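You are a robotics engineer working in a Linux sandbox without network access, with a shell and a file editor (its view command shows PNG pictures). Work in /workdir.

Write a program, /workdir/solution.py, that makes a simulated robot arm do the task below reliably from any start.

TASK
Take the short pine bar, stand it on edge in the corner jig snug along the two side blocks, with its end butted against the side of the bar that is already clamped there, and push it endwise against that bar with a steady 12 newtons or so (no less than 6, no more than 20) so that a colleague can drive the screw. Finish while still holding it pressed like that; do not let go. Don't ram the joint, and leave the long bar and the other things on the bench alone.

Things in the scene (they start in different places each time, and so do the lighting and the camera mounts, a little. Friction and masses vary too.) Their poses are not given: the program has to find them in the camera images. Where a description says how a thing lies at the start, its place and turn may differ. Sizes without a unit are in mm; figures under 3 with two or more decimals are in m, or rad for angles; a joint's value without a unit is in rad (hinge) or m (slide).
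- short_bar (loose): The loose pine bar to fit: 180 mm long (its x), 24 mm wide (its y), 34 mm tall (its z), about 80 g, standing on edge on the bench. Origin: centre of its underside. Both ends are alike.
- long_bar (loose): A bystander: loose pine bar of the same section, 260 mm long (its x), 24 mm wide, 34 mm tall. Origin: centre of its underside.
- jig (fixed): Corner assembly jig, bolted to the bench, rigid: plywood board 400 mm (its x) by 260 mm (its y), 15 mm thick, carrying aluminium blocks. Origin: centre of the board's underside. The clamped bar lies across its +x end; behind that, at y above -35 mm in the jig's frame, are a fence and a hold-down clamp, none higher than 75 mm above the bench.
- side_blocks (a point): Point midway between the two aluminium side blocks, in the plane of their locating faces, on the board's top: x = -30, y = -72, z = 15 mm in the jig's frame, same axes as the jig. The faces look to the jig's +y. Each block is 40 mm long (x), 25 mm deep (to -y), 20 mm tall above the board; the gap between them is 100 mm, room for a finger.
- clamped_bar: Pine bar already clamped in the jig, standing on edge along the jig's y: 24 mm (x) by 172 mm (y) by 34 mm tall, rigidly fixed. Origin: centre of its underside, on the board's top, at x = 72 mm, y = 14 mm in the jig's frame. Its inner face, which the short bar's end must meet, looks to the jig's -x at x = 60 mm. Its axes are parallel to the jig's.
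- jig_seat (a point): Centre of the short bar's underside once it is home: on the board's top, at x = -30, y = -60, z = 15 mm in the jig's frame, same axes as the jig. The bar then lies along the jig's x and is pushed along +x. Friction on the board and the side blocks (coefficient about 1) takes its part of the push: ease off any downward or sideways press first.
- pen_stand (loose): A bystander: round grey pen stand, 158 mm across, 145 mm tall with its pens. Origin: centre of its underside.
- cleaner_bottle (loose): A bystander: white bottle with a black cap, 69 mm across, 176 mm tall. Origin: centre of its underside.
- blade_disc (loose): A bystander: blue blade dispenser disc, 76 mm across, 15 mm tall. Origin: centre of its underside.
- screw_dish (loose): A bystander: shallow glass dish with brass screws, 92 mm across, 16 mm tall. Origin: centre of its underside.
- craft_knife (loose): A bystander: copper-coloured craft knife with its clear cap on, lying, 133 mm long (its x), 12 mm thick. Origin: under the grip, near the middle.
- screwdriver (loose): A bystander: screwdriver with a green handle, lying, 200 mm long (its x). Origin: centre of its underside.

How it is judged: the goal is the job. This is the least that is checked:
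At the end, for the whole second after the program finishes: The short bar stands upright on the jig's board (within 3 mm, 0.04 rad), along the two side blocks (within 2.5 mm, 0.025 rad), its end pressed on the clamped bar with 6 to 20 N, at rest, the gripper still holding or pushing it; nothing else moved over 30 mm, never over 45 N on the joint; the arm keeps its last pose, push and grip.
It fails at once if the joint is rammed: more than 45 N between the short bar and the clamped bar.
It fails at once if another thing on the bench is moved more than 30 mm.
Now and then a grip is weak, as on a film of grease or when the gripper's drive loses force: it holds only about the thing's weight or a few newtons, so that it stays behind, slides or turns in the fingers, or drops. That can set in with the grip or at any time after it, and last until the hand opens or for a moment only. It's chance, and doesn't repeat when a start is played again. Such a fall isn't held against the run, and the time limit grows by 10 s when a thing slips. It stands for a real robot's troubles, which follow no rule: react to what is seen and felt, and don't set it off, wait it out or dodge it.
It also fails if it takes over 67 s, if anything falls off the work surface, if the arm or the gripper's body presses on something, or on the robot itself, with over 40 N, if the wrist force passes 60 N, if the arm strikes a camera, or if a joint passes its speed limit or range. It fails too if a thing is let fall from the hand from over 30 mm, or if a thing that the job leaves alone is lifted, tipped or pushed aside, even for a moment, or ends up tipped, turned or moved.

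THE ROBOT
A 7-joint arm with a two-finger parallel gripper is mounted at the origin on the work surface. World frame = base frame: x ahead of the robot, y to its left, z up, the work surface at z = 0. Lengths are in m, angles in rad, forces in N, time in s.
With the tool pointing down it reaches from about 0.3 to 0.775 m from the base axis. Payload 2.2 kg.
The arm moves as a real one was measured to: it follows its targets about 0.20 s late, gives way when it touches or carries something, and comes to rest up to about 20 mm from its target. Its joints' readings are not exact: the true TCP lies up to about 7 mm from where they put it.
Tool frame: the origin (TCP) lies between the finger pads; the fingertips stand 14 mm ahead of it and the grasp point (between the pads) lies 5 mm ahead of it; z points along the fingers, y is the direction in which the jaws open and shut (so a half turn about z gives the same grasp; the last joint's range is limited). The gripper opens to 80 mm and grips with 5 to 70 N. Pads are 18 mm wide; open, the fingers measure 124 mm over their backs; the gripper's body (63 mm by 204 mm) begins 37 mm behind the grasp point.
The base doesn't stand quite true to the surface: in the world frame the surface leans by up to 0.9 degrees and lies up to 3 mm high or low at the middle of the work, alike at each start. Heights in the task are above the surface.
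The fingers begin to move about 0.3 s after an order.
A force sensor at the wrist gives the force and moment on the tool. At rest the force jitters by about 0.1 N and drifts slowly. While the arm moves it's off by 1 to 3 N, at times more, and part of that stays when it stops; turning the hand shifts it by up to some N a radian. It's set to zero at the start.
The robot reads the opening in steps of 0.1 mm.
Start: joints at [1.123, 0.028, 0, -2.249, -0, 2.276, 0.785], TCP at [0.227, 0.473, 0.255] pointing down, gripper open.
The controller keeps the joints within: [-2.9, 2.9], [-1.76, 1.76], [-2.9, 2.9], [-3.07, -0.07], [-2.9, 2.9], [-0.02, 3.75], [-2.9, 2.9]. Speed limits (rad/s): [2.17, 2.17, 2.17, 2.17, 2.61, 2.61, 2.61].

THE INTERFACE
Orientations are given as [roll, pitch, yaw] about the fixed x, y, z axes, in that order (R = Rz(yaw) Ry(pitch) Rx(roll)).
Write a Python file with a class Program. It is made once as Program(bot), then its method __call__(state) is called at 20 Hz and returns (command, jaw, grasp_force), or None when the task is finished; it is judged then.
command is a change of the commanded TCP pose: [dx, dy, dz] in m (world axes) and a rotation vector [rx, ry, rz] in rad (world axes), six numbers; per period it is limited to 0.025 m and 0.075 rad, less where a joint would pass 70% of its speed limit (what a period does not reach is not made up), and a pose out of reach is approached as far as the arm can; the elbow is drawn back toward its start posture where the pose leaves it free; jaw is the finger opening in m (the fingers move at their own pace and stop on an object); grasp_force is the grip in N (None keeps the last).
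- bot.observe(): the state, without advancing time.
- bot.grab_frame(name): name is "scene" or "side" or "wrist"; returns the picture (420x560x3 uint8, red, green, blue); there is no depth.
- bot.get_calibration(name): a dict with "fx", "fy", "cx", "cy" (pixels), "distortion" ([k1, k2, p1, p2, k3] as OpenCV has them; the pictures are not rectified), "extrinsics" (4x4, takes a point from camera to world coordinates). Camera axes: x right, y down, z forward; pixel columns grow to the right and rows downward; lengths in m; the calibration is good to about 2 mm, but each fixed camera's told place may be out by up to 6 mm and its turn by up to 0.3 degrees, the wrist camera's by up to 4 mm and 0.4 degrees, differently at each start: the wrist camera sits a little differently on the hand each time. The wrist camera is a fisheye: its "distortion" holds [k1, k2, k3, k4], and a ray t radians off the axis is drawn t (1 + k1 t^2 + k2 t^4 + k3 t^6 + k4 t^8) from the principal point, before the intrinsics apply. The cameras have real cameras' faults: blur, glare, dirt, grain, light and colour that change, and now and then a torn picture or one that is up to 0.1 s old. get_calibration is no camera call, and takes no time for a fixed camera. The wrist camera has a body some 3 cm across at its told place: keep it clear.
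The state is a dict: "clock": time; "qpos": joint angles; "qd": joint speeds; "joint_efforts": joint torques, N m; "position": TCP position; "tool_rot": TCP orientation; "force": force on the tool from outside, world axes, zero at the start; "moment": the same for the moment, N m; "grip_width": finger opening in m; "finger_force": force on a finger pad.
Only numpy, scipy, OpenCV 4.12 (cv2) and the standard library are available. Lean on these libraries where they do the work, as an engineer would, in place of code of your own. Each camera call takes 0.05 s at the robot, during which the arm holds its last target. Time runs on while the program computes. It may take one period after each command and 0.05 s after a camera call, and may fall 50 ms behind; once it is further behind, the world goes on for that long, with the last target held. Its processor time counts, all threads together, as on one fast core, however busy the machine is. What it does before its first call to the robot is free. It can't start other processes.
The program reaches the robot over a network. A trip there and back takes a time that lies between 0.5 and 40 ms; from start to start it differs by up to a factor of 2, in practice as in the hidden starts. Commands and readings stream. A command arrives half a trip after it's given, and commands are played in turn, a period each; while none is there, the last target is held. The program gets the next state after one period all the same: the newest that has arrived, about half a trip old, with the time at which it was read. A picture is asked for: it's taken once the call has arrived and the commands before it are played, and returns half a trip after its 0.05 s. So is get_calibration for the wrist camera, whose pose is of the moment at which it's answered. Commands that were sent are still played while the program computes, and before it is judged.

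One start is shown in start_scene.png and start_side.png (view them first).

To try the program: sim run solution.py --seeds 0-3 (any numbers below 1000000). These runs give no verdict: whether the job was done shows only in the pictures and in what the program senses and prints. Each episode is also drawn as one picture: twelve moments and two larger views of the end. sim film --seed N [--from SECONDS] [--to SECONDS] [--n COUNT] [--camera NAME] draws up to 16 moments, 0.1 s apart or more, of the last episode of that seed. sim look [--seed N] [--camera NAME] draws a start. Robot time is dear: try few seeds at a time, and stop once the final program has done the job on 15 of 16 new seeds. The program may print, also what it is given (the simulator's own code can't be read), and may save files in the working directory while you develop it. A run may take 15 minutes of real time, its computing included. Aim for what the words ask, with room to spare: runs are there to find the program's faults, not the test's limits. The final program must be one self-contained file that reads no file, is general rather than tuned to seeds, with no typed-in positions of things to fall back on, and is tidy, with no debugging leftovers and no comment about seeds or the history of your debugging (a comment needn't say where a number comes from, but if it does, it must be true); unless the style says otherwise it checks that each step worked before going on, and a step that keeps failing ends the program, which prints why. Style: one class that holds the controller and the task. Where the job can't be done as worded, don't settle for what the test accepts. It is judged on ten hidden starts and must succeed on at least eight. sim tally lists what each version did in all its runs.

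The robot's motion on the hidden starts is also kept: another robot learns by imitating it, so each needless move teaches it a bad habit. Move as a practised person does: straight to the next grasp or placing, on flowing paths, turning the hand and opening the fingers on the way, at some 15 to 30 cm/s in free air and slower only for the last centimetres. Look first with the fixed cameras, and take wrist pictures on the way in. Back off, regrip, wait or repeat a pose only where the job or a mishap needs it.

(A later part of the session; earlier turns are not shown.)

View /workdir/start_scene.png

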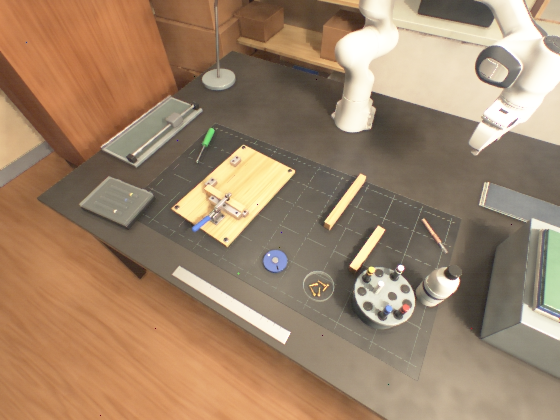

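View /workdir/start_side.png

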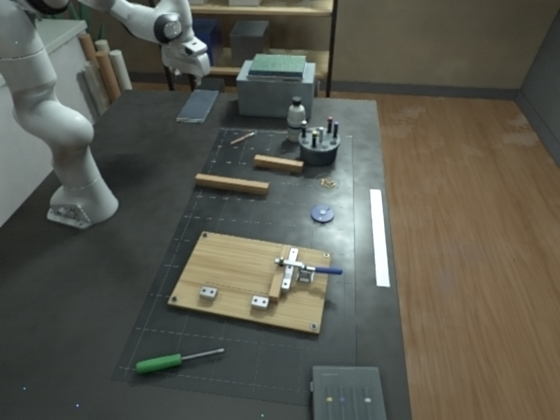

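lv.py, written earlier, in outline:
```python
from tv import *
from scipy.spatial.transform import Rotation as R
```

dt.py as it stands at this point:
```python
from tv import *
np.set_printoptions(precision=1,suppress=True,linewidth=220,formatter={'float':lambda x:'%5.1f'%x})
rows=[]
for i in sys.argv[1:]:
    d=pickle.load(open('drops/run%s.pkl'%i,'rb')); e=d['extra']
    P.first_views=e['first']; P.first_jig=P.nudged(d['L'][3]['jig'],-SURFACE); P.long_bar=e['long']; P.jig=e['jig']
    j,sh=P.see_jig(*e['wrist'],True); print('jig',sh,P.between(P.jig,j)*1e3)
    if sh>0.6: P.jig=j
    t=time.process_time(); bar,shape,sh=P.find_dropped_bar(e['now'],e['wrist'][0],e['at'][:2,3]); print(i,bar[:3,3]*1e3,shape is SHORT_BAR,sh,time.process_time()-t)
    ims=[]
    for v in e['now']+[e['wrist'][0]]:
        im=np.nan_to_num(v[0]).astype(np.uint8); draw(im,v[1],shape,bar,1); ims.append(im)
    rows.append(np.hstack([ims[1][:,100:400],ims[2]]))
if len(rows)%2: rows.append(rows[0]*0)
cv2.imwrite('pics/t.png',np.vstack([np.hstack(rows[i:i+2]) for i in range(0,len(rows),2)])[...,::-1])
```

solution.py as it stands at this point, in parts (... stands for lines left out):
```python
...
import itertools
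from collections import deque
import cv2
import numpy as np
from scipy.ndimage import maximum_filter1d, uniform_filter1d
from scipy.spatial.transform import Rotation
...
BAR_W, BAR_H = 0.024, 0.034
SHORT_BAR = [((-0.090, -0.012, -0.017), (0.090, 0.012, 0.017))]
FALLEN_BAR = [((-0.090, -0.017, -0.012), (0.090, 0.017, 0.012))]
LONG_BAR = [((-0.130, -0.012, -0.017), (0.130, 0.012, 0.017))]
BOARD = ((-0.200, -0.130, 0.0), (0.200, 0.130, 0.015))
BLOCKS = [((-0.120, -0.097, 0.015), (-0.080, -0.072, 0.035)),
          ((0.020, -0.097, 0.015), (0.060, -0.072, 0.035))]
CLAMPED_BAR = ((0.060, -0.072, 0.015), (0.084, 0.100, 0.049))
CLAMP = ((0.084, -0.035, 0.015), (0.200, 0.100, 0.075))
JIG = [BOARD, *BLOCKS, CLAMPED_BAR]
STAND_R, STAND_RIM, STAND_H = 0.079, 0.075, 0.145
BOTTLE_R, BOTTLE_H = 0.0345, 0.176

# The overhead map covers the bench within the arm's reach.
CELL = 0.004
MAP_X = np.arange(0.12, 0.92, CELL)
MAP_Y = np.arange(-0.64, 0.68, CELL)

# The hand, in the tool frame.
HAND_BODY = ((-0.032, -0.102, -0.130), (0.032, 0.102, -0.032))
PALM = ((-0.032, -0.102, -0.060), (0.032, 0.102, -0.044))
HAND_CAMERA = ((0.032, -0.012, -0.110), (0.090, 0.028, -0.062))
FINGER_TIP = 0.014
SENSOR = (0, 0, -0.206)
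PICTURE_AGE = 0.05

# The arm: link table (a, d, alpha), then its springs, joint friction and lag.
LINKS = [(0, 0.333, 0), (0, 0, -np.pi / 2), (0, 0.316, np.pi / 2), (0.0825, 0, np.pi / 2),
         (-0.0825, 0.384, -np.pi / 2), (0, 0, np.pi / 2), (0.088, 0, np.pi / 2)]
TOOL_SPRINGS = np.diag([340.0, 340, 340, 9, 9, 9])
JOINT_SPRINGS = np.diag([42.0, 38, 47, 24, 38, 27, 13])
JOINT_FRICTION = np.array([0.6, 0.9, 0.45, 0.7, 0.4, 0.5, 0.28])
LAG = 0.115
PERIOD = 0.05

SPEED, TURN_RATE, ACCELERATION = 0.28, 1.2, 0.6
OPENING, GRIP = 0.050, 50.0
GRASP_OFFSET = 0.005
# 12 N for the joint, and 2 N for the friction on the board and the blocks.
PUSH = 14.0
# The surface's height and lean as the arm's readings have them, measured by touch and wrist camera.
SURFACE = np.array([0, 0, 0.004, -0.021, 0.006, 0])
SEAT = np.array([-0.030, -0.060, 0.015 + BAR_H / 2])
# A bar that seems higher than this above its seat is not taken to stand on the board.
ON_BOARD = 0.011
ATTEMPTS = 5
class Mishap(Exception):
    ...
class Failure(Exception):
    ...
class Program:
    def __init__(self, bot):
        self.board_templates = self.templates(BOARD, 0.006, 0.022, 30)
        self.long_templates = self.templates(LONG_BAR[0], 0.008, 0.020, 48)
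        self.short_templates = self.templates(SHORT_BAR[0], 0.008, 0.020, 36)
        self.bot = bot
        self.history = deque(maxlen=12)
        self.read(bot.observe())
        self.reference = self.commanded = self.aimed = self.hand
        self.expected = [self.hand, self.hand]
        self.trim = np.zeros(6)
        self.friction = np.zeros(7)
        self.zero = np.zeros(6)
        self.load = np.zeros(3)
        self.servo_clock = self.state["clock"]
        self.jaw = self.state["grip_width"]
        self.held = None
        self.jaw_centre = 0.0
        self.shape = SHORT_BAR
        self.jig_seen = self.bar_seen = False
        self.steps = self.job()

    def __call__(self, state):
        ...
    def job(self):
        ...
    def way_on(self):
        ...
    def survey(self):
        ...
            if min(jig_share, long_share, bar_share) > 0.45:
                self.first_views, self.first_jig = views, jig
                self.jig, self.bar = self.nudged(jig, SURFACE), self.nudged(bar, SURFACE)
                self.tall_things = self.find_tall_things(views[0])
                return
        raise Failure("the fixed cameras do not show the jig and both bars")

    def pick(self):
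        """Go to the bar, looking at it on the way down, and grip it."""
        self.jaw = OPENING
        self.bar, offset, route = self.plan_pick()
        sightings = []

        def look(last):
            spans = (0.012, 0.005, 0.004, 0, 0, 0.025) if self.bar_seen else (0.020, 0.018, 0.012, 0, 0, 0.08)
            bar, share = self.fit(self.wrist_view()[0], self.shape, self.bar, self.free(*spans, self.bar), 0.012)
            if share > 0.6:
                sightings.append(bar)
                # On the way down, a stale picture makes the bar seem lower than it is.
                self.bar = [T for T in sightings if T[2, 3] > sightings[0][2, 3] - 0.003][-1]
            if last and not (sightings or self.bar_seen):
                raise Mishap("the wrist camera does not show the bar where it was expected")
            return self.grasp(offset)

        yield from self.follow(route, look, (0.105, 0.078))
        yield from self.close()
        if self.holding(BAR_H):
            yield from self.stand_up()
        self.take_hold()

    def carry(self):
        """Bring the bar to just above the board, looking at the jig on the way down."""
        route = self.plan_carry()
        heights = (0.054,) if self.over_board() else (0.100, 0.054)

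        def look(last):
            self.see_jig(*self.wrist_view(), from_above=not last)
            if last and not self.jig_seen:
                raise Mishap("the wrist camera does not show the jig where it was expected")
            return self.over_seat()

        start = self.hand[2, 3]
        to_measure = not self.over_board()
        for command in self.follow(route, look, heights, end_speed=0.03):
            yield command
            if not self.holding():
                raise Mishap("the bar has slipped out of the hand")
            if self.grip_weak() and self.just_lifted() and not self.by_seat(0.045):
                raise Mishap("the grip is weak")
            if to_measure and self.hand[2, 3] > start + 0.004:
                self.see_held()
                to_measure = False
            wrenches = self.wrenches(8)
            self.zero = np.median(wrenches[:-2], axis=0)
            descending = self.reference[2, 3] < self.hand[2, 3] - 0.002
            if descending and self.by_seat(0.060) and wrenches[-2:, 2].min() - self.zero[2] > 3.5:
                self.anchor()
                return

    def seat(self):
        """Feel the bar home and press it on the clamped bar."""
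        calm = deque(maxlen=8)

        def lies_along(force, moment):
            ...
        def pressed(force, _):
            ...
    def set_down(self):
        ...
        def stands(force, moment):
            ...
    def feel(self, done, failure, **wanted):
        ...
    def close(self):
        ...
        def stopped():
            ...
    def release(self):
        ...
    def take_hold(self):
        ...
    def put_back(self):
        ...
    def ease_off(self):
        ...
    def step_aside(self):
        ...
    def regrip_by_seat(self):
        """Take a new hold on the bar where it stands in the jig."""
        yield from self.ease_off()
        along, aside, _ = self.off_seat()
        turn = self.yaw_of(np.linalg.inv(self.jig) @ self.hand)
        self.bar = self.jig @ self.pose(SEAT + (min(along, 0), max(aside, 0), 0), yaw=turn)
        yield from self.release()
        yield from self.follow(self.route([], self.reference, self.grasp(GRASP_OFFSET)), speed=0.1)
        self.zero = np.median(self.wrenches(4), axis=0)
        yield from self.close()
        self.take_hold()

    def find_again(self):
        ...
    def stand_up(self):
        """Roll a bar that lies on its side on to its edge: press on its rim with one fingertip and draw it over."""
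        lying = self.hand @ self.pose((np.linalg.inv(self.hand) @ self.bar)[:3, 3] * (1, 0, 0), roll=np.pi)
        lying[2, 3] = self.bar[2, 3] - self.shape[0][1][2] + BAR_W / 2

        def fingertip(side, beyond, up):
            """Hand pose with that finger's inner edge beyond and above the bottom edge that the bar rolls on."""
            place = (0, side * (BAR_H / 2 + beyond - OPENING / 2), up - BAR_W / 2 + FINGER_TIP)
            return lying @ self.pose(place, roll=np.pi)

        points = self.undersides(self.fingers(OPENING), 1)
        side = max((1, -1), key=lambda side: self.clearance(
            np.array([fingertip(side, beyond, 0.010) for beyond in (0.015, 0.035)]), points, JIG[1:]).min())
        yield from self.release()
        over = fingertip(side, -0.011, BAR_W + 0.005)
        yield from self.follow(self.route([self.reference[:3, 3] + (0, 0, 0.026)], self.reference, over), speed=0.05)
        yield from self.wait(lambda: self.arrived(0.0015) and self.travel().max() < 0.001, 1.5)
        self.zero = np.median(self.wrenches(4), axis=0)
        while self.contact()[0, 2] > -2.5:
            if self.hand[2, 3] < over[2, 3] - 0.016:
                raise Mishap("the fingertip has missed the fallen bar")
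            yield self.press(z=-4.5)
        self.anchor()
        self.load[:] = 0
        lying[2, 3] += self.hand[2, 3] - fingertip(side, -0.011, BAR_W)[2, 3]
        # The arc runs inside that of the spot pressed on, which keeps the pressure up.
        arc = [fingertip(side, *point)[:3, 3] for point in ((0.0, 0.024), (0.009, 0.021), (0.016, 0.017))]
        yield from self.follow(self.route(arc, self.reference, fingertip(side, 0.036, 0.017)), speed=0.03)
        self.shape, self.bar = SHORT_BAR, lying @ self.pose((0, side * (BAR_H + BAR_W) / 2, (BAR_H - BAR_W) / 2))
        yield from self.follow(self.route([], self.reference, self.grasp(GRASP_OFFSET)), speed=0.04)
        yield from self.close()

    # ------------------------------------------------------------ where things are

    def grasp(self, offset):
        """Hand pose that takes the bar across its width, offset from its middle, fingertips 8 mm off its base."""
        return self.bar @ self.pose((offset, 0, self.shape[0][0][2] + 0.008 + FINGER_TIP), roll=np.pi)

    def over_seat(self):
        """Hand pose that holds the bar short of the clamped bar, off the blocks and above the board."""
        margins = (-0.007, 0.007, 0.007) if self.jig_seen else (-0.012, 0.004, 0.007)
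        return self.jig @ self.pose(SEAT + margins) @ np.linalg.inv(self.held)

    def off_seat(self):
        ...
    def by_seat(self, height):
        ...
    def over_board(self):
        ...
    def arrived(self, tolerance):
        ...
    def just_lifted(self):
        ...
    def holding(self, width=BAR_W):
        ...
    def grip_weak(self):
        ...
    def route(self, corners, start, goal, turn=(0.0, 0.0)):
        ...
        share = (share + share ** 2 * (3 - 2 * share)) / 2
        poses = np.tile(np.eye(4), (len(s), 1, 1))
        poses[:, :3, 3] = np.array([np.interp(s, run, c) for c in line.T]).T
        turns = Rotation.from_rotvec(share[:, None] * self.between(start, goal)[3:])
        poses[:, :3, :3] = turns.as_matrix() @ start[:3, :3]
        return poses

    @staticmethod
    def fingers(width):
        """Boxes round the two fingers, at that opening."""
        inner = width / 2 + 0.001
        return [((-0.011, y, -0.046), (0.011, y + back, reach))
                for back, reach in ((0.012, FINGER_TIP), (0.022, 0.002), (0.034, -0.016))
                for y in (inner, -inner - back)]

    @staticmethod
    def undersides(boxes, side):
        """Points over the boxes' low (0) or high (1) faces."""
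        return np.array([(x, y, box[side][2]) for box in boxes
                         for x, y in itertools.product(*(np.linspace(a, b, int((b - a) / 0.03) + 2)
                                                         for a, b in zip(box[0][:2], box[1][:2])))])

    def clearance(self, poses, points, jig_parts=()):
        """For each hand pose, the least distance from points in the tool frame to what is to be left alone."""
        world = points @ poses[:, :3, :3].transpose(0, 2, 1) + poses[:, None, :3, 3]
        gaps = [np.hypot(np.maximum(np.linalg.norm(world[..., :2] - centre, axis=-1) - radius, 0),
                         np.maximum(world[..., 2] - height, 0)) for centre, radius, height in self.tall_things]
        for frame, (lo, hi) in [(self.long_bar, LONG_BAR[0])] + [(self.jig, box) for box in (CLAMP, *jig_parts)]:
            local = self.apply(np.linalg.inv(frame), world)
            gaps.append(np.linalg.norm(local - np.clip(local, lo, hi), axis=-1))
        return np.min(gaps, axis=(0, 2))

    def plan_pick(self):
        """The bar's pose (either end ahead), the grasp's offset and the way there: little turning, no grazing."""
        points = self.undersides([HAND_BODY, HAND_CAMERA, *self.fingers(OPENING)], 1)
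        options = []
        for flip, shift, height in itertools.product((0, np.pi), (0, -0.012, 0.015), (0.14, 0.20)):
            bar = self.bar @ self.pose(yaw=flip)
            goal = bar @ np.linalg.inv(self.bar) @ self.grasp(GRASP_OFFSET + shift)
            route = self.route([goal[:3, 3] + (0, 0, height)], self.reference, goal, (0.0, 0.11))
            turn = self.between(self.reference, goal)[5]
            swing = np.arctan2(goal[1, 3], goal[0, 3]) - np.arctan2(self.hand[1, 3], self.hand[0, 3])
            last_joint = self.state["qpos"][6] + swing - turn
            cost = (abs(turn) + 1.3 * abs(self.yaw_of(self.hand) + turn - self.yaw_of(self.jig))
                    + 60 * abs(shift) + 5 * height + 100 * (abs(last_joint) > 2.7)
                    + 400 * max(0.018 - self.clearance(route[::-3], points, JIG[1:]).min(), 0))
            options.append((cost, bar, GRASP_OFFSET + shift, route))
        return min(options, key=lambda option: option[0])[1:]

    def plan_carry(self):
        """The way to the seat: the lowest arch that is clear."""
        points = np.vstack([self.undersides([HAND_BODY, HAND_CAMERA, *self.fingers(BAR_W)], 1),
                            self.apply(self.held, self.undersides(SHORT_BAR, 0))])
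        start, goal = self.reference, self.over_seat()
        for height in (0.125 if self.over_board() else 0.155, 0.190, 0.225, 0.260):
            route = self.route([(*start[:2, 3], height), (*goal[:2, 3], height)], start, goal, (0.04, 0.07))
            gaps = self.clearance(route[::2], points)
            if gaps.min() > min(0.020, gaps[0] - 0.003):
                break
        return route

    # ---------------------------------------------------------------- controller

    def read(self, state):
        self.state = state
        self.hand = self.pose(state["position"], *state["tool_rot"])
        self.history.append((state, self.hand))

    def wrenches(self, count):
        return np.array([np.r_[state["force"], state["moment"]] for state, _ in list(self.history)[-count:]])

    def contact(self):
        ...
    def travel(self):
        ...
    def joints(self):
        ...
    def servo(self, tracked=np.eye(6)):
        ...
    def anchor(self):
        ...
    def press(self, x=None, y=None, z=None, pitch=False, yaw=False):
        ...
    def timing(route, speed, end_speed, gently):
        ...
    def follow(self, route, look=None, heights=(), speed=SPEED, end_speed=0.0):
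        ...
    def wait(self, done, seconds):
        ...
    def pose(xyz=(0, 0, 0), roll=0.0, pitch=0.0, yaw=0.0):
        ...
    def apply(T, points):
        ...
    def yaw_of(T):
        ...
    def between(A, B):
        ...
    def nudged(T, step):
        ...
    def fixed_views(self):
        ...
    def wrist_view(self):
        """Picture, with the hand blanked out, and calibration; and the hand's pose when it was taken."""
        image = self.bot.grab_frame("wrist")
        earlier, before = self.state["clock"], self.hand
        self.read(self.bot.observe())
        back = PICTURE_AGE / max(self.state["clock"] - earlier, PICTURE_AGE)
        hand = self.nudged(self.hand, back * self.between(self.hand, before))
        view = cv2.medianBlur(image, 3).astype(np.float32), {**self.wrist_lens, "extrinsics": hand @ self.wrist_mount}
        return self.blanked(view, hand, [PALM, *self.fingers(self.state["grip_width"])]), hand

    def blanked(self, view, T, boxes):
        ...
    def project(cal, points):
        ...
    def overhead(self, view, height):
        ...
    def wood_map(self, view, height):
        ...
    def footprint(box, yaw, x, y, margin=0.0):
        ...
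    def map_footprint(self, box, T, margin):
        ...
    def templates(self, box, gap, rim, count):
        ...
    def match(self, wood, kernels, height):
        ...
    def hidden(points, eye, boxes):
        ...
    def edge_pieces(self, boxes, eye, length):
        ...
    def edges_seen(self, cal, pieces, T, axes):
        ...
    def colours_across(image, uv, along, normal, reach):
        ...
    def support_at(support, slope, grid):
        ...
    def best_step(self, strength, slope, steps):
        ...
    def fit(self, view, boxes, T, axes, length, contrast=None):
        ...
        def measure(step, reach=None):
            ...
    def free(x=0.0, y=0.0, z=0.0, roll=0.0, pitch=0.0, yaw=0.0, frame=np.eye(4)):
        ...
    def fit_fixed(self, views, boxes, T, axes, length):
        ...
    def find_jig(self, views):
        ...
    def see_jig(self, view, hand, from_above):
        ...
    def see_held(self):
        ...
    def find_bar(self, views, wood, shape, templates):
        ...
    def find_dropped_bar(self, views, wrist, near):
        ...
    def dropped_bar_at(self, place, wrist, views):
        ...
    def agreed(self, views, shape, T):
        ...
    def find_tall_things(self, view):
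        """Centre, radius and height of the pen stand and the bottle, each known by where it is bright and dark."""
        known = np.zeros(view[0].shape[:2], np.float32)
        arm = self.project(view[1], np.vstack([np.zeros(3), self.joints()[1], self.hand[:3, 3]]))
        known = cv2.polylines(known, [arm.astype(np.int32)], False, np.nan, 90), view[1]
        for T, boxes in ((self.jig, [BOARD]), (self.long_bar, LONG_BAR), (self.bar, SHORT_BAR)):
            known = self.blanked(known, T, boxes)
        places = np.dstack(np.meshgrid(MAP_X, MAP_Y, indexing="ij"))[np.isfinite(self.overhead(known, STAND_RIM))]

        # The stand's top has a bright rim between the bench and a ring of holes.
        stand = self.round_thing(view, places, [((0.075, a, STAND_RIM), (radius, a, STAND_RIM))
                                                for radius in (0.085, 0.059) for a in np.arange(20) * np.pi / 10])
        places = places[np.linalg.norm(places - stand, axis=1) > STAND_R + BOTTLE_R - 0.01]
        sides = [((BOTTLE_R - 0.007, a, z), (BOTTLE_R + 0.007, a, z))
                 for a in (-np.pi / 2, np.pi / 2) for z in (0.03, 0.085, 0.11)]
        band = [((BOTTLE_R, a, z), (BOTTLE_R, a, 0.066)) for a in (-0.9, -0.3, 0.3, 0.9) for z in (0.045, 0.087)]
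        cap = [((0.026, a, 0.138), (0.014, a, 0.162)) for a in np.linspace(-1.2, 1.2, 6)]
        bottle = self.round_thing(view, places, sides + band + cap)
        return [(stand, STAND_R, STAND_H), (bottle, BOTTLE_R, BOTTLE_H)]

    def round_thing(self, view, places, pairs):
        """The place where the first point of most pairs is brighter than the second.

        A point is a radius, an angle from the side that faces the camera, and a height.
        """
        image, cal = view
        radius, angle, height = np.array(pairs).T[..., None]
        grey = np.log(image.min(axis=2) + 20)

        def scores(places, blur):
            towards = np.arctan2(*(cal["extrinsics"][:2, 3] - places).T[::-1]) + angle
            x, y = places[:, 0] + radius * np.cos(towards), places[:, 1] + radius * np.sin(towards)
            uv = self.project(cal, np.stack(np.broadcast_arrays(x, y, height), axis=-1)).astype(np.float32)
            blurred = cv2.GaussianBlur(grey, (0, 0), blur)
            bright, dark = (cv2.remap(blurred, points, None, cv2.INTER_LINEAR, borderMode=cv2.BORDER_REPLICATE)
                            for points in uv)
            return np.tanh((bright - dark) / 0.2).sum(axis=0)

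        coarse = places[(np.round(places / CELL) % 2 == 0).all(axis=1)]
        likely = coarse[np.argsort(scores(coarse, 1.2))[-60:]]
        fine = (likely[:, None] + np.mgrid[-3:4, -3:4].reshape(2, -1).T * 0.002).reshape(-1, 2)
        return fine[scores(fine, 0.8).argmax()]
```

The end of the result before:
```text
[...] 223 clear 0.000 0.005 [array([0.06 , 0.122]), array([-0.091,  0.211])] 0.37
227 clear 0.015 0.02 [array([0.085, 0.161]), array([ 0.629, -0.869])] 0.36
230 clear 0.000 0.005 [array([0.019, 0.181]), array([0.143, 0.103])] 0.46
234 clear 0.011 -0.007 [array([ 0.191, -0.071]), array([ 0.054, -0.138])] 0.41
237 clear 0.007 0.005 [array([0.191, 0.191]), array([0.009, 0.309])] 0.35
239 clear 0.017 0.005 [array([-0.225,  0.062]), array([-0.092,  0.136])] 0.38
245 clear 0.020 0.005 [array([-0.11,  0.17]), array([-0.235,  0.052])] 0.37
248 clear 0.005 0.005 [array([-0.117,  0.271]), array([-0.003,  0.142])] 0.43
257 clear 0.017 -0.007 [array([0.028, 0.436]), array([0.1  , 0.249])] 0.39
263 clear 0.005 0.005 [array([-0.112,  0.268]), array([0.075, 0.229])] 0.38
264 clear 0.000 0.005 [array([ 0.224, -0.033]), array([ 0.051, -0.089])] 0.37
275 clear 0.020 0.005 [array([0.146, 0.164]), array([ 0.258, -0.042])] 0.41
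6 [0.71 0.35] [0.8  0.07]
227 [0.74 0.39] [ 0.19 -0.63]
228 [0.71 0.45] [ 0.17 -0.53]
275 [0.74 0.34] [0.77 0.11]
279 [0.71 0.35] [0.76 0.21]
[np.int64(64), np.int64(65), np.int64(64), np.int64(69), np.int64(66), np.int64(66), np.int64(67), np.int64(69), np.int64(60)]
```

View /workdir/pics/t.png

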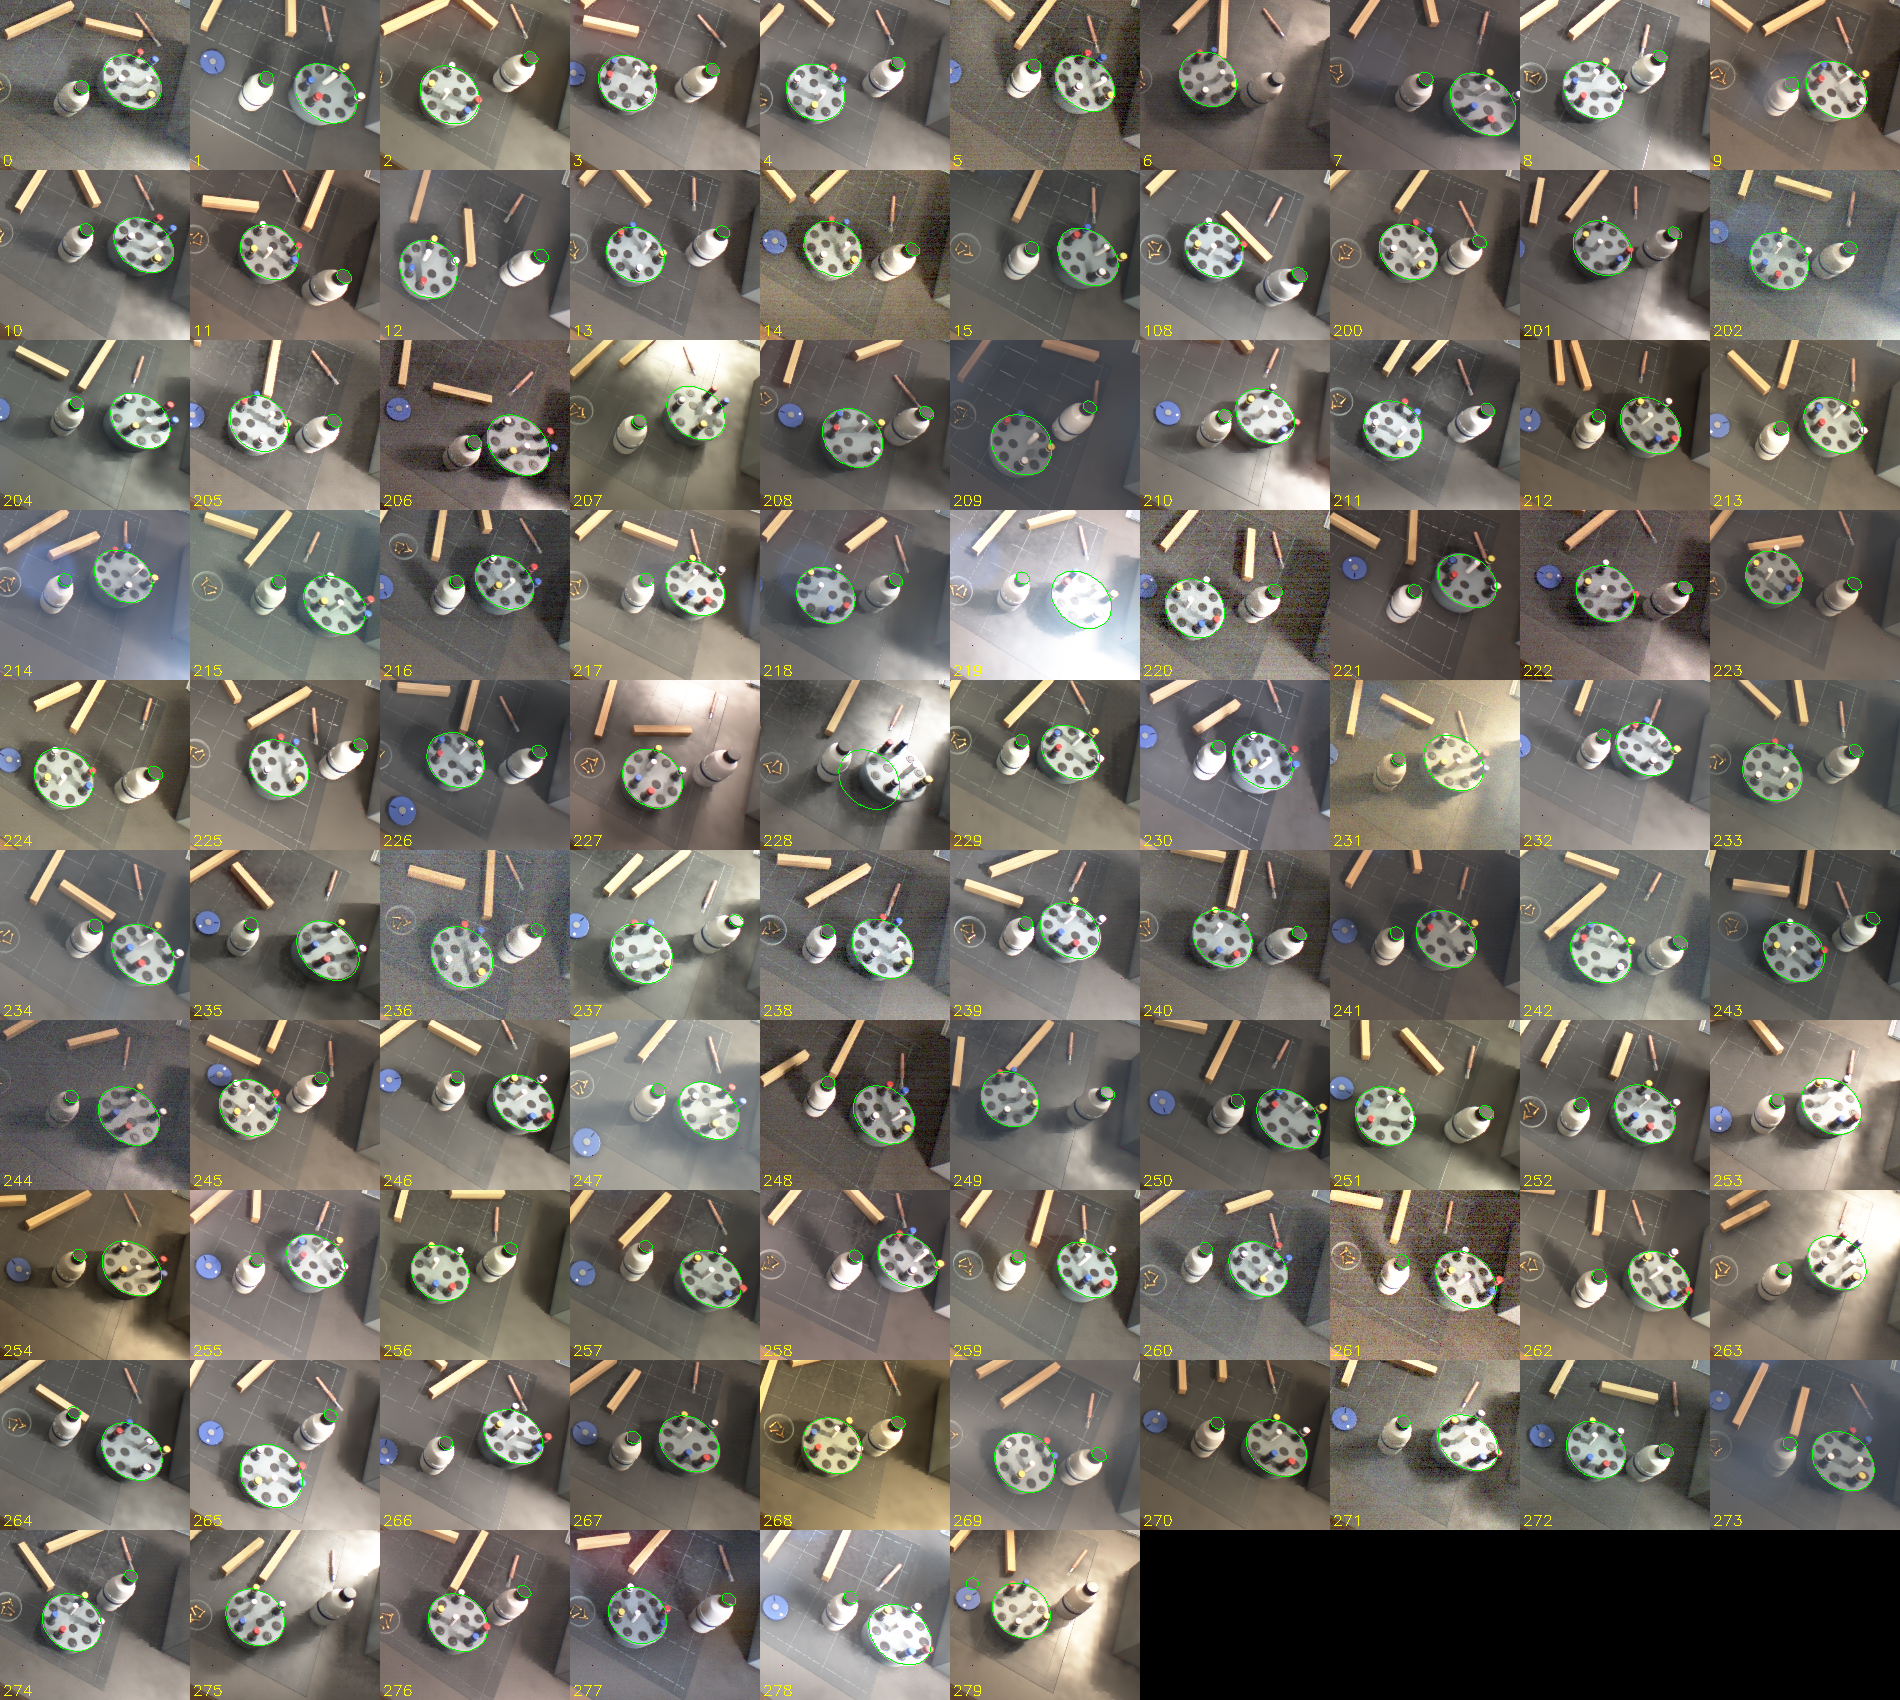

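```bash
cd /workdir && python3 - <<'P'
s=open('solution.py').read()
def rep(a,b):
    global s
    assert s.count(a)==1,(s.count(a),a)
    s=s.replace(a,b)
def cut(a,b,new):
    global s
    i=s.index(a); j=s.index(b,i); s=s[:i]+new+s[j:]

rep('''STAND_R, STAND_RIM, STAND_H = 0.079, 0.075, 0.145
BOTTLE_R, BOTTLE_H = 0.0345, 0.176
''','''# Round things are cylinders (radius, height): the stand and its pens, the bottle and its cap.
STAND_R, STAND_RIM, BOTTLE_R = 0.079, 0.075, 0.0345
STAND = [(STAND_R, STAND_RIM), (0.070, 0.145)]
BOTTLE = [(BOTTLE_R, 0.140), (0.018, 0.176)]
''')
rep('''FINGER_TIP = 0.014
''','''WRIST = ((-0.045, -0.045, -0.200), (0.045, 0.045, -0.105))
FINGER_TIP = 0.014
# A finger's thickness and how far ahead it is that thick; more is blanked out of the pictures.
FINGER = [(0.012, FINGER_TIP), (0.017, 0.002), (0.022, -0.012)]
FINGER_BLANK = [(0.012, FINGER_TIP), (0.022, 0.002), (0.034, -0.016)]
''')
rep('''OPENING, GRIP = 0.050, 50.0
GRASP_OFFSET = 0.005
''','''OPENING, SHUT, GRIP = 0.050, 0.004, 50.0
# Grasps along the bar, best first; each puts the finger between the side blocks.
GRASP_OFFSETS = (0.005, -0.007, 0.020, -0.020)
''')
s=s.replace('self.grasp(GRASP_OFFSET)','self.grasp(self.bar)')
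rep('''        self.jig_seen = self.bar_seen = False
''','''        self.jig_seen = self.bar_seen = self.lined_up = False
''')
cut('    def pick(self):','    def carry(self):','''    def pick(self):
        """Go to the bar and grip it; if there is no room for the hand there, first slide it into the open."""
        room, *grasp = self.plan_grasp()
        if room < 0.012:
            more_room, *slide = self.plan_slide()
            if more_room > room + 0.003:
                yield from self.slide(*slide)
                room, *grasp = self.plan_grasp()
        if room < 0.002:
            raise Failure("there is no room for the hand beside the bar")
        self.bar, offset, route = grasp
        yield from self.approach(route, lambda: self.grasp(self.bar, offset), OPENING)
        yield from self.close()
        if self.holding(BAR_H):
            yield from self.stand_up()
        self.take_hold()

    def slide(self, bar, turn, distance, route):
        """Push the bar endwise with the back of a finger, the hand side-on so that it passes what stands there."""
        self.bar = bar
        yield from self.approach(route, lambda: self.behind(self.bar, turn, 0.012), SHUT)
        self.bar, self.bar_seen = self.bar @ self.pose((distance, 0, 0)), False
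        yield from self.follow(self.route([], self.reference, self.behind(self.bar, turn)), speed=0.08)
        yield from self.wait(lambda: self.arrived(0.006), 1.0)

    def approach(self, route, goal, jaw):
        """Come down to goal(), looking at the bar on the way and setting the fingers while they are above it."""
        expected, sightings = self.bar, []

        def look(last):
            spans = (0.012, 0.005, 0.004, 0, 0, 0.025) if self.bar_seen else (0.020, 0.018, 0.012, 0, 0, 0.08)
            bar, share = self.fit(self.wrist_view()[0], self.shape, self.bar, self.free(*spans, self.bar), 0.012)
            if share > 0.6:
                sightings.append(bar)
                # On the way down, a stale picture makes the bar seem lower than it is.
                self.bar = [T for T in sightings if T[2, 3] > sightings[0][2, 3] - 0.003][-1]
            if last and not (sightings or self.bar_seen):
                raise Mishap("the wrist camera does not show the bar where it was expected")
            return goal()

        for command in self.follow(route, look, (0.105, 0.078)):
            if self.hand[2, 3] > self.bar[2, 3] + 0.035:
                self.jaw = jaw
            yield command
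        if not self.lined_up:
            # The fixed cameras are out by as much for the bar's neighbours as for the bar.
            error = self.between(expected, self.bar) * (1, 1, 0, 0, 0, 0)
            self.long_bar, self.lined_up = self.nudged(self.long_bar, error), True
            self.tall_things = [(centre + error[:2], *size) for centre, *size in self.tall_things]

''')
cut('    def grasp(self, offset):','    def over_seat','''    def grasp(self, bar, offset=GRASP_OFFSETS[0]):
        """Hand pose that takes the bar across its width, offset from its middle, fingertips 8 mm off its base."""
        return bar @ self.pose((offset, 0, self.shape[0][0][2] + 0.008 + FINGER_TIP), roll=np.pi)

    def behind(self, bar, turn, gap=0.0):
        """Hand pose with the shut fingers behind the bar's end, their tips above the flat things on the bench."""
        lo, hi = self.shape[0]
        return bar @ self.pose((lo[0] - SHUT / 2 - FINGER[0][0] - gap, 0, hi[2]), roll=np.pi, yaw=turn)

''')
cut('    @staticmethod\n    def fingers','    @staticmethod\n    def undersides','''    @staticmethod
    def fingers(width, profile=FINGER):
        """Boxes round the two fingers, at that opening."""
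        inner = width / 2 + 0.001
        return [((-0.011, y, -0.046), (0.011, y + back, reach))
                for back, reach in profile for y in (inner, -inner - back)]

    def hand_points(self, width):
        return self.undersides([HAND_BODY, HAND_CAMERA, WRIST, *self.fingers(width)], 1)

''')
rep('[PALM, *self.fingers(self.state["grip_width"])]','[PALM, *self.fingers(self.state["grip_width"], FINGER_BLANK)]')
rep('''to what is to be left alone."""''','''to a bystander or a jig part."""''')
rep("for box in (CLAMP, *jig_parts)]","for box in jig_parts]")
cut('    def plan_pick(self):','    def plan_carry','''    @staticmethod
    def tightness(gap):
        """The cost of passing something by that gap."""
        return 400 * np.maximum(0.018 - gap, 0) + 50 * (gap < 0.002)

    def ways_down(self, goal):
        """Cost and route of a lower and a higher way that comes straight down on the goal."""
        turn = self.between(self.reference, goal)[5]
        swing = np.arctan2(goal[1, 3], goal[0, 3]) - np.arctan2(self.hand[1, 3], self.hand[0, 3])
        out_of_range = abs(self.state["qpos"][6] + swing - turn) > 2.8
        low = self.reference[2, 3] < 0.1
        for height in goal[2, 3] + np.array([0.14, 0.20]):
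            corners = [(*T[:2, 3], height) for T in ([self.reference, goal] if low else [goal])]
            route = self.route(corners, self.reference, goal, (0.11 if low else 0.0, 0.11))
            yield abs(turn) + 5 * height + 200 * out_of_range, route

    def plan_grasp(self):
        """Room to spare, the bar's pose (either end ahead), offset and route for a grasp with little turning."""
        points, options = self.hand_points(OPENING), []
        for flip, offset in itertools.product((0, np.pi), GRASP_OFFSETS):
            bar = self.bar @ self.pose(yaw=flip)
            goal = self.grasp(bar, offset)
            turn = self.yaw_of(self.hand) + self.between(self.reference, goal)[5] - self.yaw_of(self.jig)
            by_jig = self.clearance(goal[None], points, (CLAMP, *JIG[1:]))[0]
            for cost, route in self.ways_down(goal):
                room = self.clearance(route[::-3], points).min()
                cost += 1.3 * abs(turn) + 60 * abs(offset - GRASP_OFFSETS[0]) + self.tightness(min(room, by_jig))
                options.append((cost + 50 * (room < 0.002), room, bar, offset, route))
        return min(options, key=lambda option: option[0])[1:]

    def plan_slide(self):
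        """Room to spare, the bar's pose (its x the way to go), the hand's turn, distance and route for a slide."""
        distances = np.arange(0, 0.16, 0.01)
        shut, open_, options = self.hand_points(SHUT), self.hand_points(OPENING), []
        for flip in (0, np.pi):
            bar = self.bar @ self.pose(yaw=flip)
            slid = np.array([bar @ self.pose((distance, 0, 0)) for distance in distances])
            # A pushed bar strays by some millimetres.
            by_bar = np.minimum.accumulate(self.clearance(slid, self.undersides(self.shape, 0), JIG)) - 0.008
            to_grasp = np.max([self.clearance(self.grasp(slid @ self.pose(yaw=yaw), offset), open_)
                               for yaw in (0, np.pi) for offset in GRASP_OFFSETS[:3]], axis=0) - 0.008
            clutter = self.clutter_ahead(slid)
            for turn in (-np.pi / 2, np.pi / 2):
                for cost, route in self.ways_down(self.behind(bar, turn, 0.012)):
                    by_hand = np.minimum.accumulate(self.clearance(self.behind(slid, turn), shut))
                    gaps = np.array([by_bar, to_grasp, by_hand.clip(max=self.clearance(route[::-3], shut).min())])
                    costs = cost + 15 * distances + 12 * clutter + self.tightness(gaps).sum(axis=0)
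                    i = costs.argmin()
                    options.append((costs[i], gaps[:, i].min(), bar, turn, distances[i], route))
        return min(options, key=lambda option: option[0])[1:]

''')
rep('''        points = np.vstack([self.undersides([HAND_BODY, HAND_CAMERA, *self.fingers(BAR_W)], 1),
                            self.apply(self.held, self.undersides(SHORT_BAR, 0))])
''','''        points = np.vstack([self.hand_points(BAR_W), self.apply(self.held, self.undersides(SHORT_BAR, 0))])
''')
rep("gaps = self.clearance(route[::2], points)","gaps = self.clearance(route[::2], points, [CLAMP])")
rep('''        """Centre, radius and height of the pen stand and the bottle, each known by where it is bright and dark."""''','''        """Cylinders (centre, radius, height) for the pen stand and the bottle, known by their bright and dark parts."""''')
rep('''        return [(stand, STAND_R, STAND_H), (bottle, BOTTLE_R, BOTTLE_H)]
''','''        return [(stand, *size) for size in STAND] + [(bottle, *size) for size in BOTTLE]
''')
rep('''        radius, angle, height = np.array(pairs).T[..., None]
''','''        radius, angle, height = np.array(pairs).T[..., None]
''')
rep('''[np.isfinite(self.overhead(known, STAND_RIM))]
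''','''[np.isfinite(self.overhead(known, STAND_RIM))]
        places = places[np.linalg.norm(places - self.bar[:2, 3], axis=1) < 0.6]
''')
s+='''
    def clutter_ahead(self, slid):
        """For each pose of a slide, 0 to 1: how plainly some small bright thing lies in the bar's way up to there."""
        image, cal = self.first_views[0]
        image = cv2.morphologyEx(image.astype(np.uint8), cv2.MORPH_OPEN, np.ones((3, 3)))
        view = np.log((image + 20.0) / (cv2.medianBlur(image, 41) + 20.0)).max(axis=2), cal
        view = self.blanked(view, self.bar, np.array(self.shape) + [[-0.008], [0.008]])
        view = self.blanked(view, self.long_bar, np.array(LONG_BAR) + [[-0.008], [0.008]])
        for centre, radius, height in self.tall_things:
            view = self.blanked(view, self.pose((*centre, 0)), [((-radius, -radius, 0), (radius, radius, height))])
        ahead = np.array(list(itertools.product((0.107, 0.112), np.linspace(-0.03, 0.03, 16), [-0.01])))
        uv = self.project(cal, np.array([self.apply(T, ahead) for T in slid])).astype(np.float32)
        brightness = np.nan_to_num(cv2.remap(view[0], uv, None, cv2.INTER_NEAREST)).max(axis=1)
        return np.maximum.accumulate(np.clip((brightness - 0.15) / 0.25, 0, 1))
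'''
open('solution.py','w').write(s)
P
cat > pv.py <<'P'
from lv import *
ims=[]
for i in SEEDS:
    d=start(i); P=Program(Bot(d)); t=time.process_time()
    try: P.survey()
    except Failure as e: print(i,e); continue
    t1=time.process_time(); room,bar,off,route=P.plan_grasp(); t2=time.process_time()
    msg='%d room %.3f off %.3f yaw %.2f'%(i,room,off,P.yaw_of(bar))
    if room<0.012:
        r,bar,turn,dist,route=P.plan_slide(); t3=time.process_time()
        slid=np.array([bar@P.pose((x,0,0)) for x in np.arange(0,.16,.01)]); cl=P.clutter_ahead(slid)
        b2=bar@P.pose(yaw=np.pi); slid2=np.array([b2@P.pose((x,0,0)) for x in np.arange(0,.16,.01)]); cl2=P.clutter_ahead(slid2)
        msg+=' | slide room %.3f handyaw %.2f d %.2f t %.2f %.2f %.2f clutter %.1f other way %.1f'%(r,P.yaw_of(route[-1]),dist,t1-t,t2-t1,t3-t2,cl[round(dist*100)],cl2[10])
        im=cv2.resize(d['scene'][0],None,fx=2,fy=2); c=d['scene_cal']
        draw(im,c,SHORT_BAR,bar@P.pose((dist,0,0)),2,(0,255,0) if r>room+.003 else (255,0,0)); draw(im,c,[HAND_BODY,HAND_CAMERA],route[-1],2,(0,0,255))
        im=im[330:710,560:960].copy(); cv2.putText(im,str(i),(2,370),0,.8,(255,255,0)); ims.append(im)
    if room<0.018 or off!=0.005: print(msg)
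while len(ims)%4: ims.append(ims[0]*0)
cv2.imwrite('pics/t.png',np.vstack([np.hstack(ims[r:r+4]) for r in range(0,len(ims),4)])[...,::-1])
P
python3 pv.py
```

View /workdir/pics/t.png

```text
0 room 0.013 off -0.020 yaw 1.83
11 room 0.017 off 0.005 yaw -1.15
108 room 0.000 off 0.005 yaw 1.17 | slide room 0.000 handyaw -0.40 d 0.14 t 1.11 0.04 0.13 clutter 0.0 other way 0.0
203 the fixed cameras do not show the jig and both bars
211 room 0.017 off 0.005 yaw -0.07
212 room 0.011 off 0.005 yaw 0.64 | slide room 0.016 handyaw 2.21 d 0.09 t 0.99 0.03 0.11 clutter 0.0 other way 0.0
214 room 0.000 off 0.005 yaw -0.62 | slide room 0.013 handyaw -2.19 d 0.07 t 0.99 0.04 0.13 clutter 0.0 other way 1.0
223 room 0.000 off 0.005 yaw -0.86 | slide room 0.005 handyaw -2.43 d 0.06 t 1.06 0.04 0.14 clutter 0.0 other way 0.0
227 room 0.015 off -0.020 yaw -0.98
230 room 0.000 off 0.005 yaw -0.47 | slide room 0.000 handyaw 1.10 d 0.07 t 0.76 0.02 0.09 clutter 0.0 other way 0.0
234 room 0.020 off -0.020 yaw 1.39
237 room 0.008 off 0.005 yaw -0.25 | slide room 0.018 handyaw 1.32 d 0.06 t 0.99 0.03 0.13 clutter 0.0 other way 0.0
248 room 0.005 off 0.005 yaw -0.46 | slide room 0.013 handyaw 1.11 d 0.06 t 0.92 0.04 0.12 clutter 0.0 other way 1.0
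249 room 0.026 off -0.007 yaw 0.38
257 room 0.078 off -0.007 yaw -0.07
263 room 0.007 off 0.005 yaw -0.52 | slide room 0.009 handyaw 1.05 d 0.03 t 1.02 0.03 0.11 clutter 0.0 other way 0.0
264 room 0.005 off -0.020 yaw 1.43 | slide room 0.000 handyaw -0.15 d 0.03 t 0.91 0.04 0.15 clutter 0.0 other way 0.0
273 room 0.023 off -0.007 yaw 0.11
```

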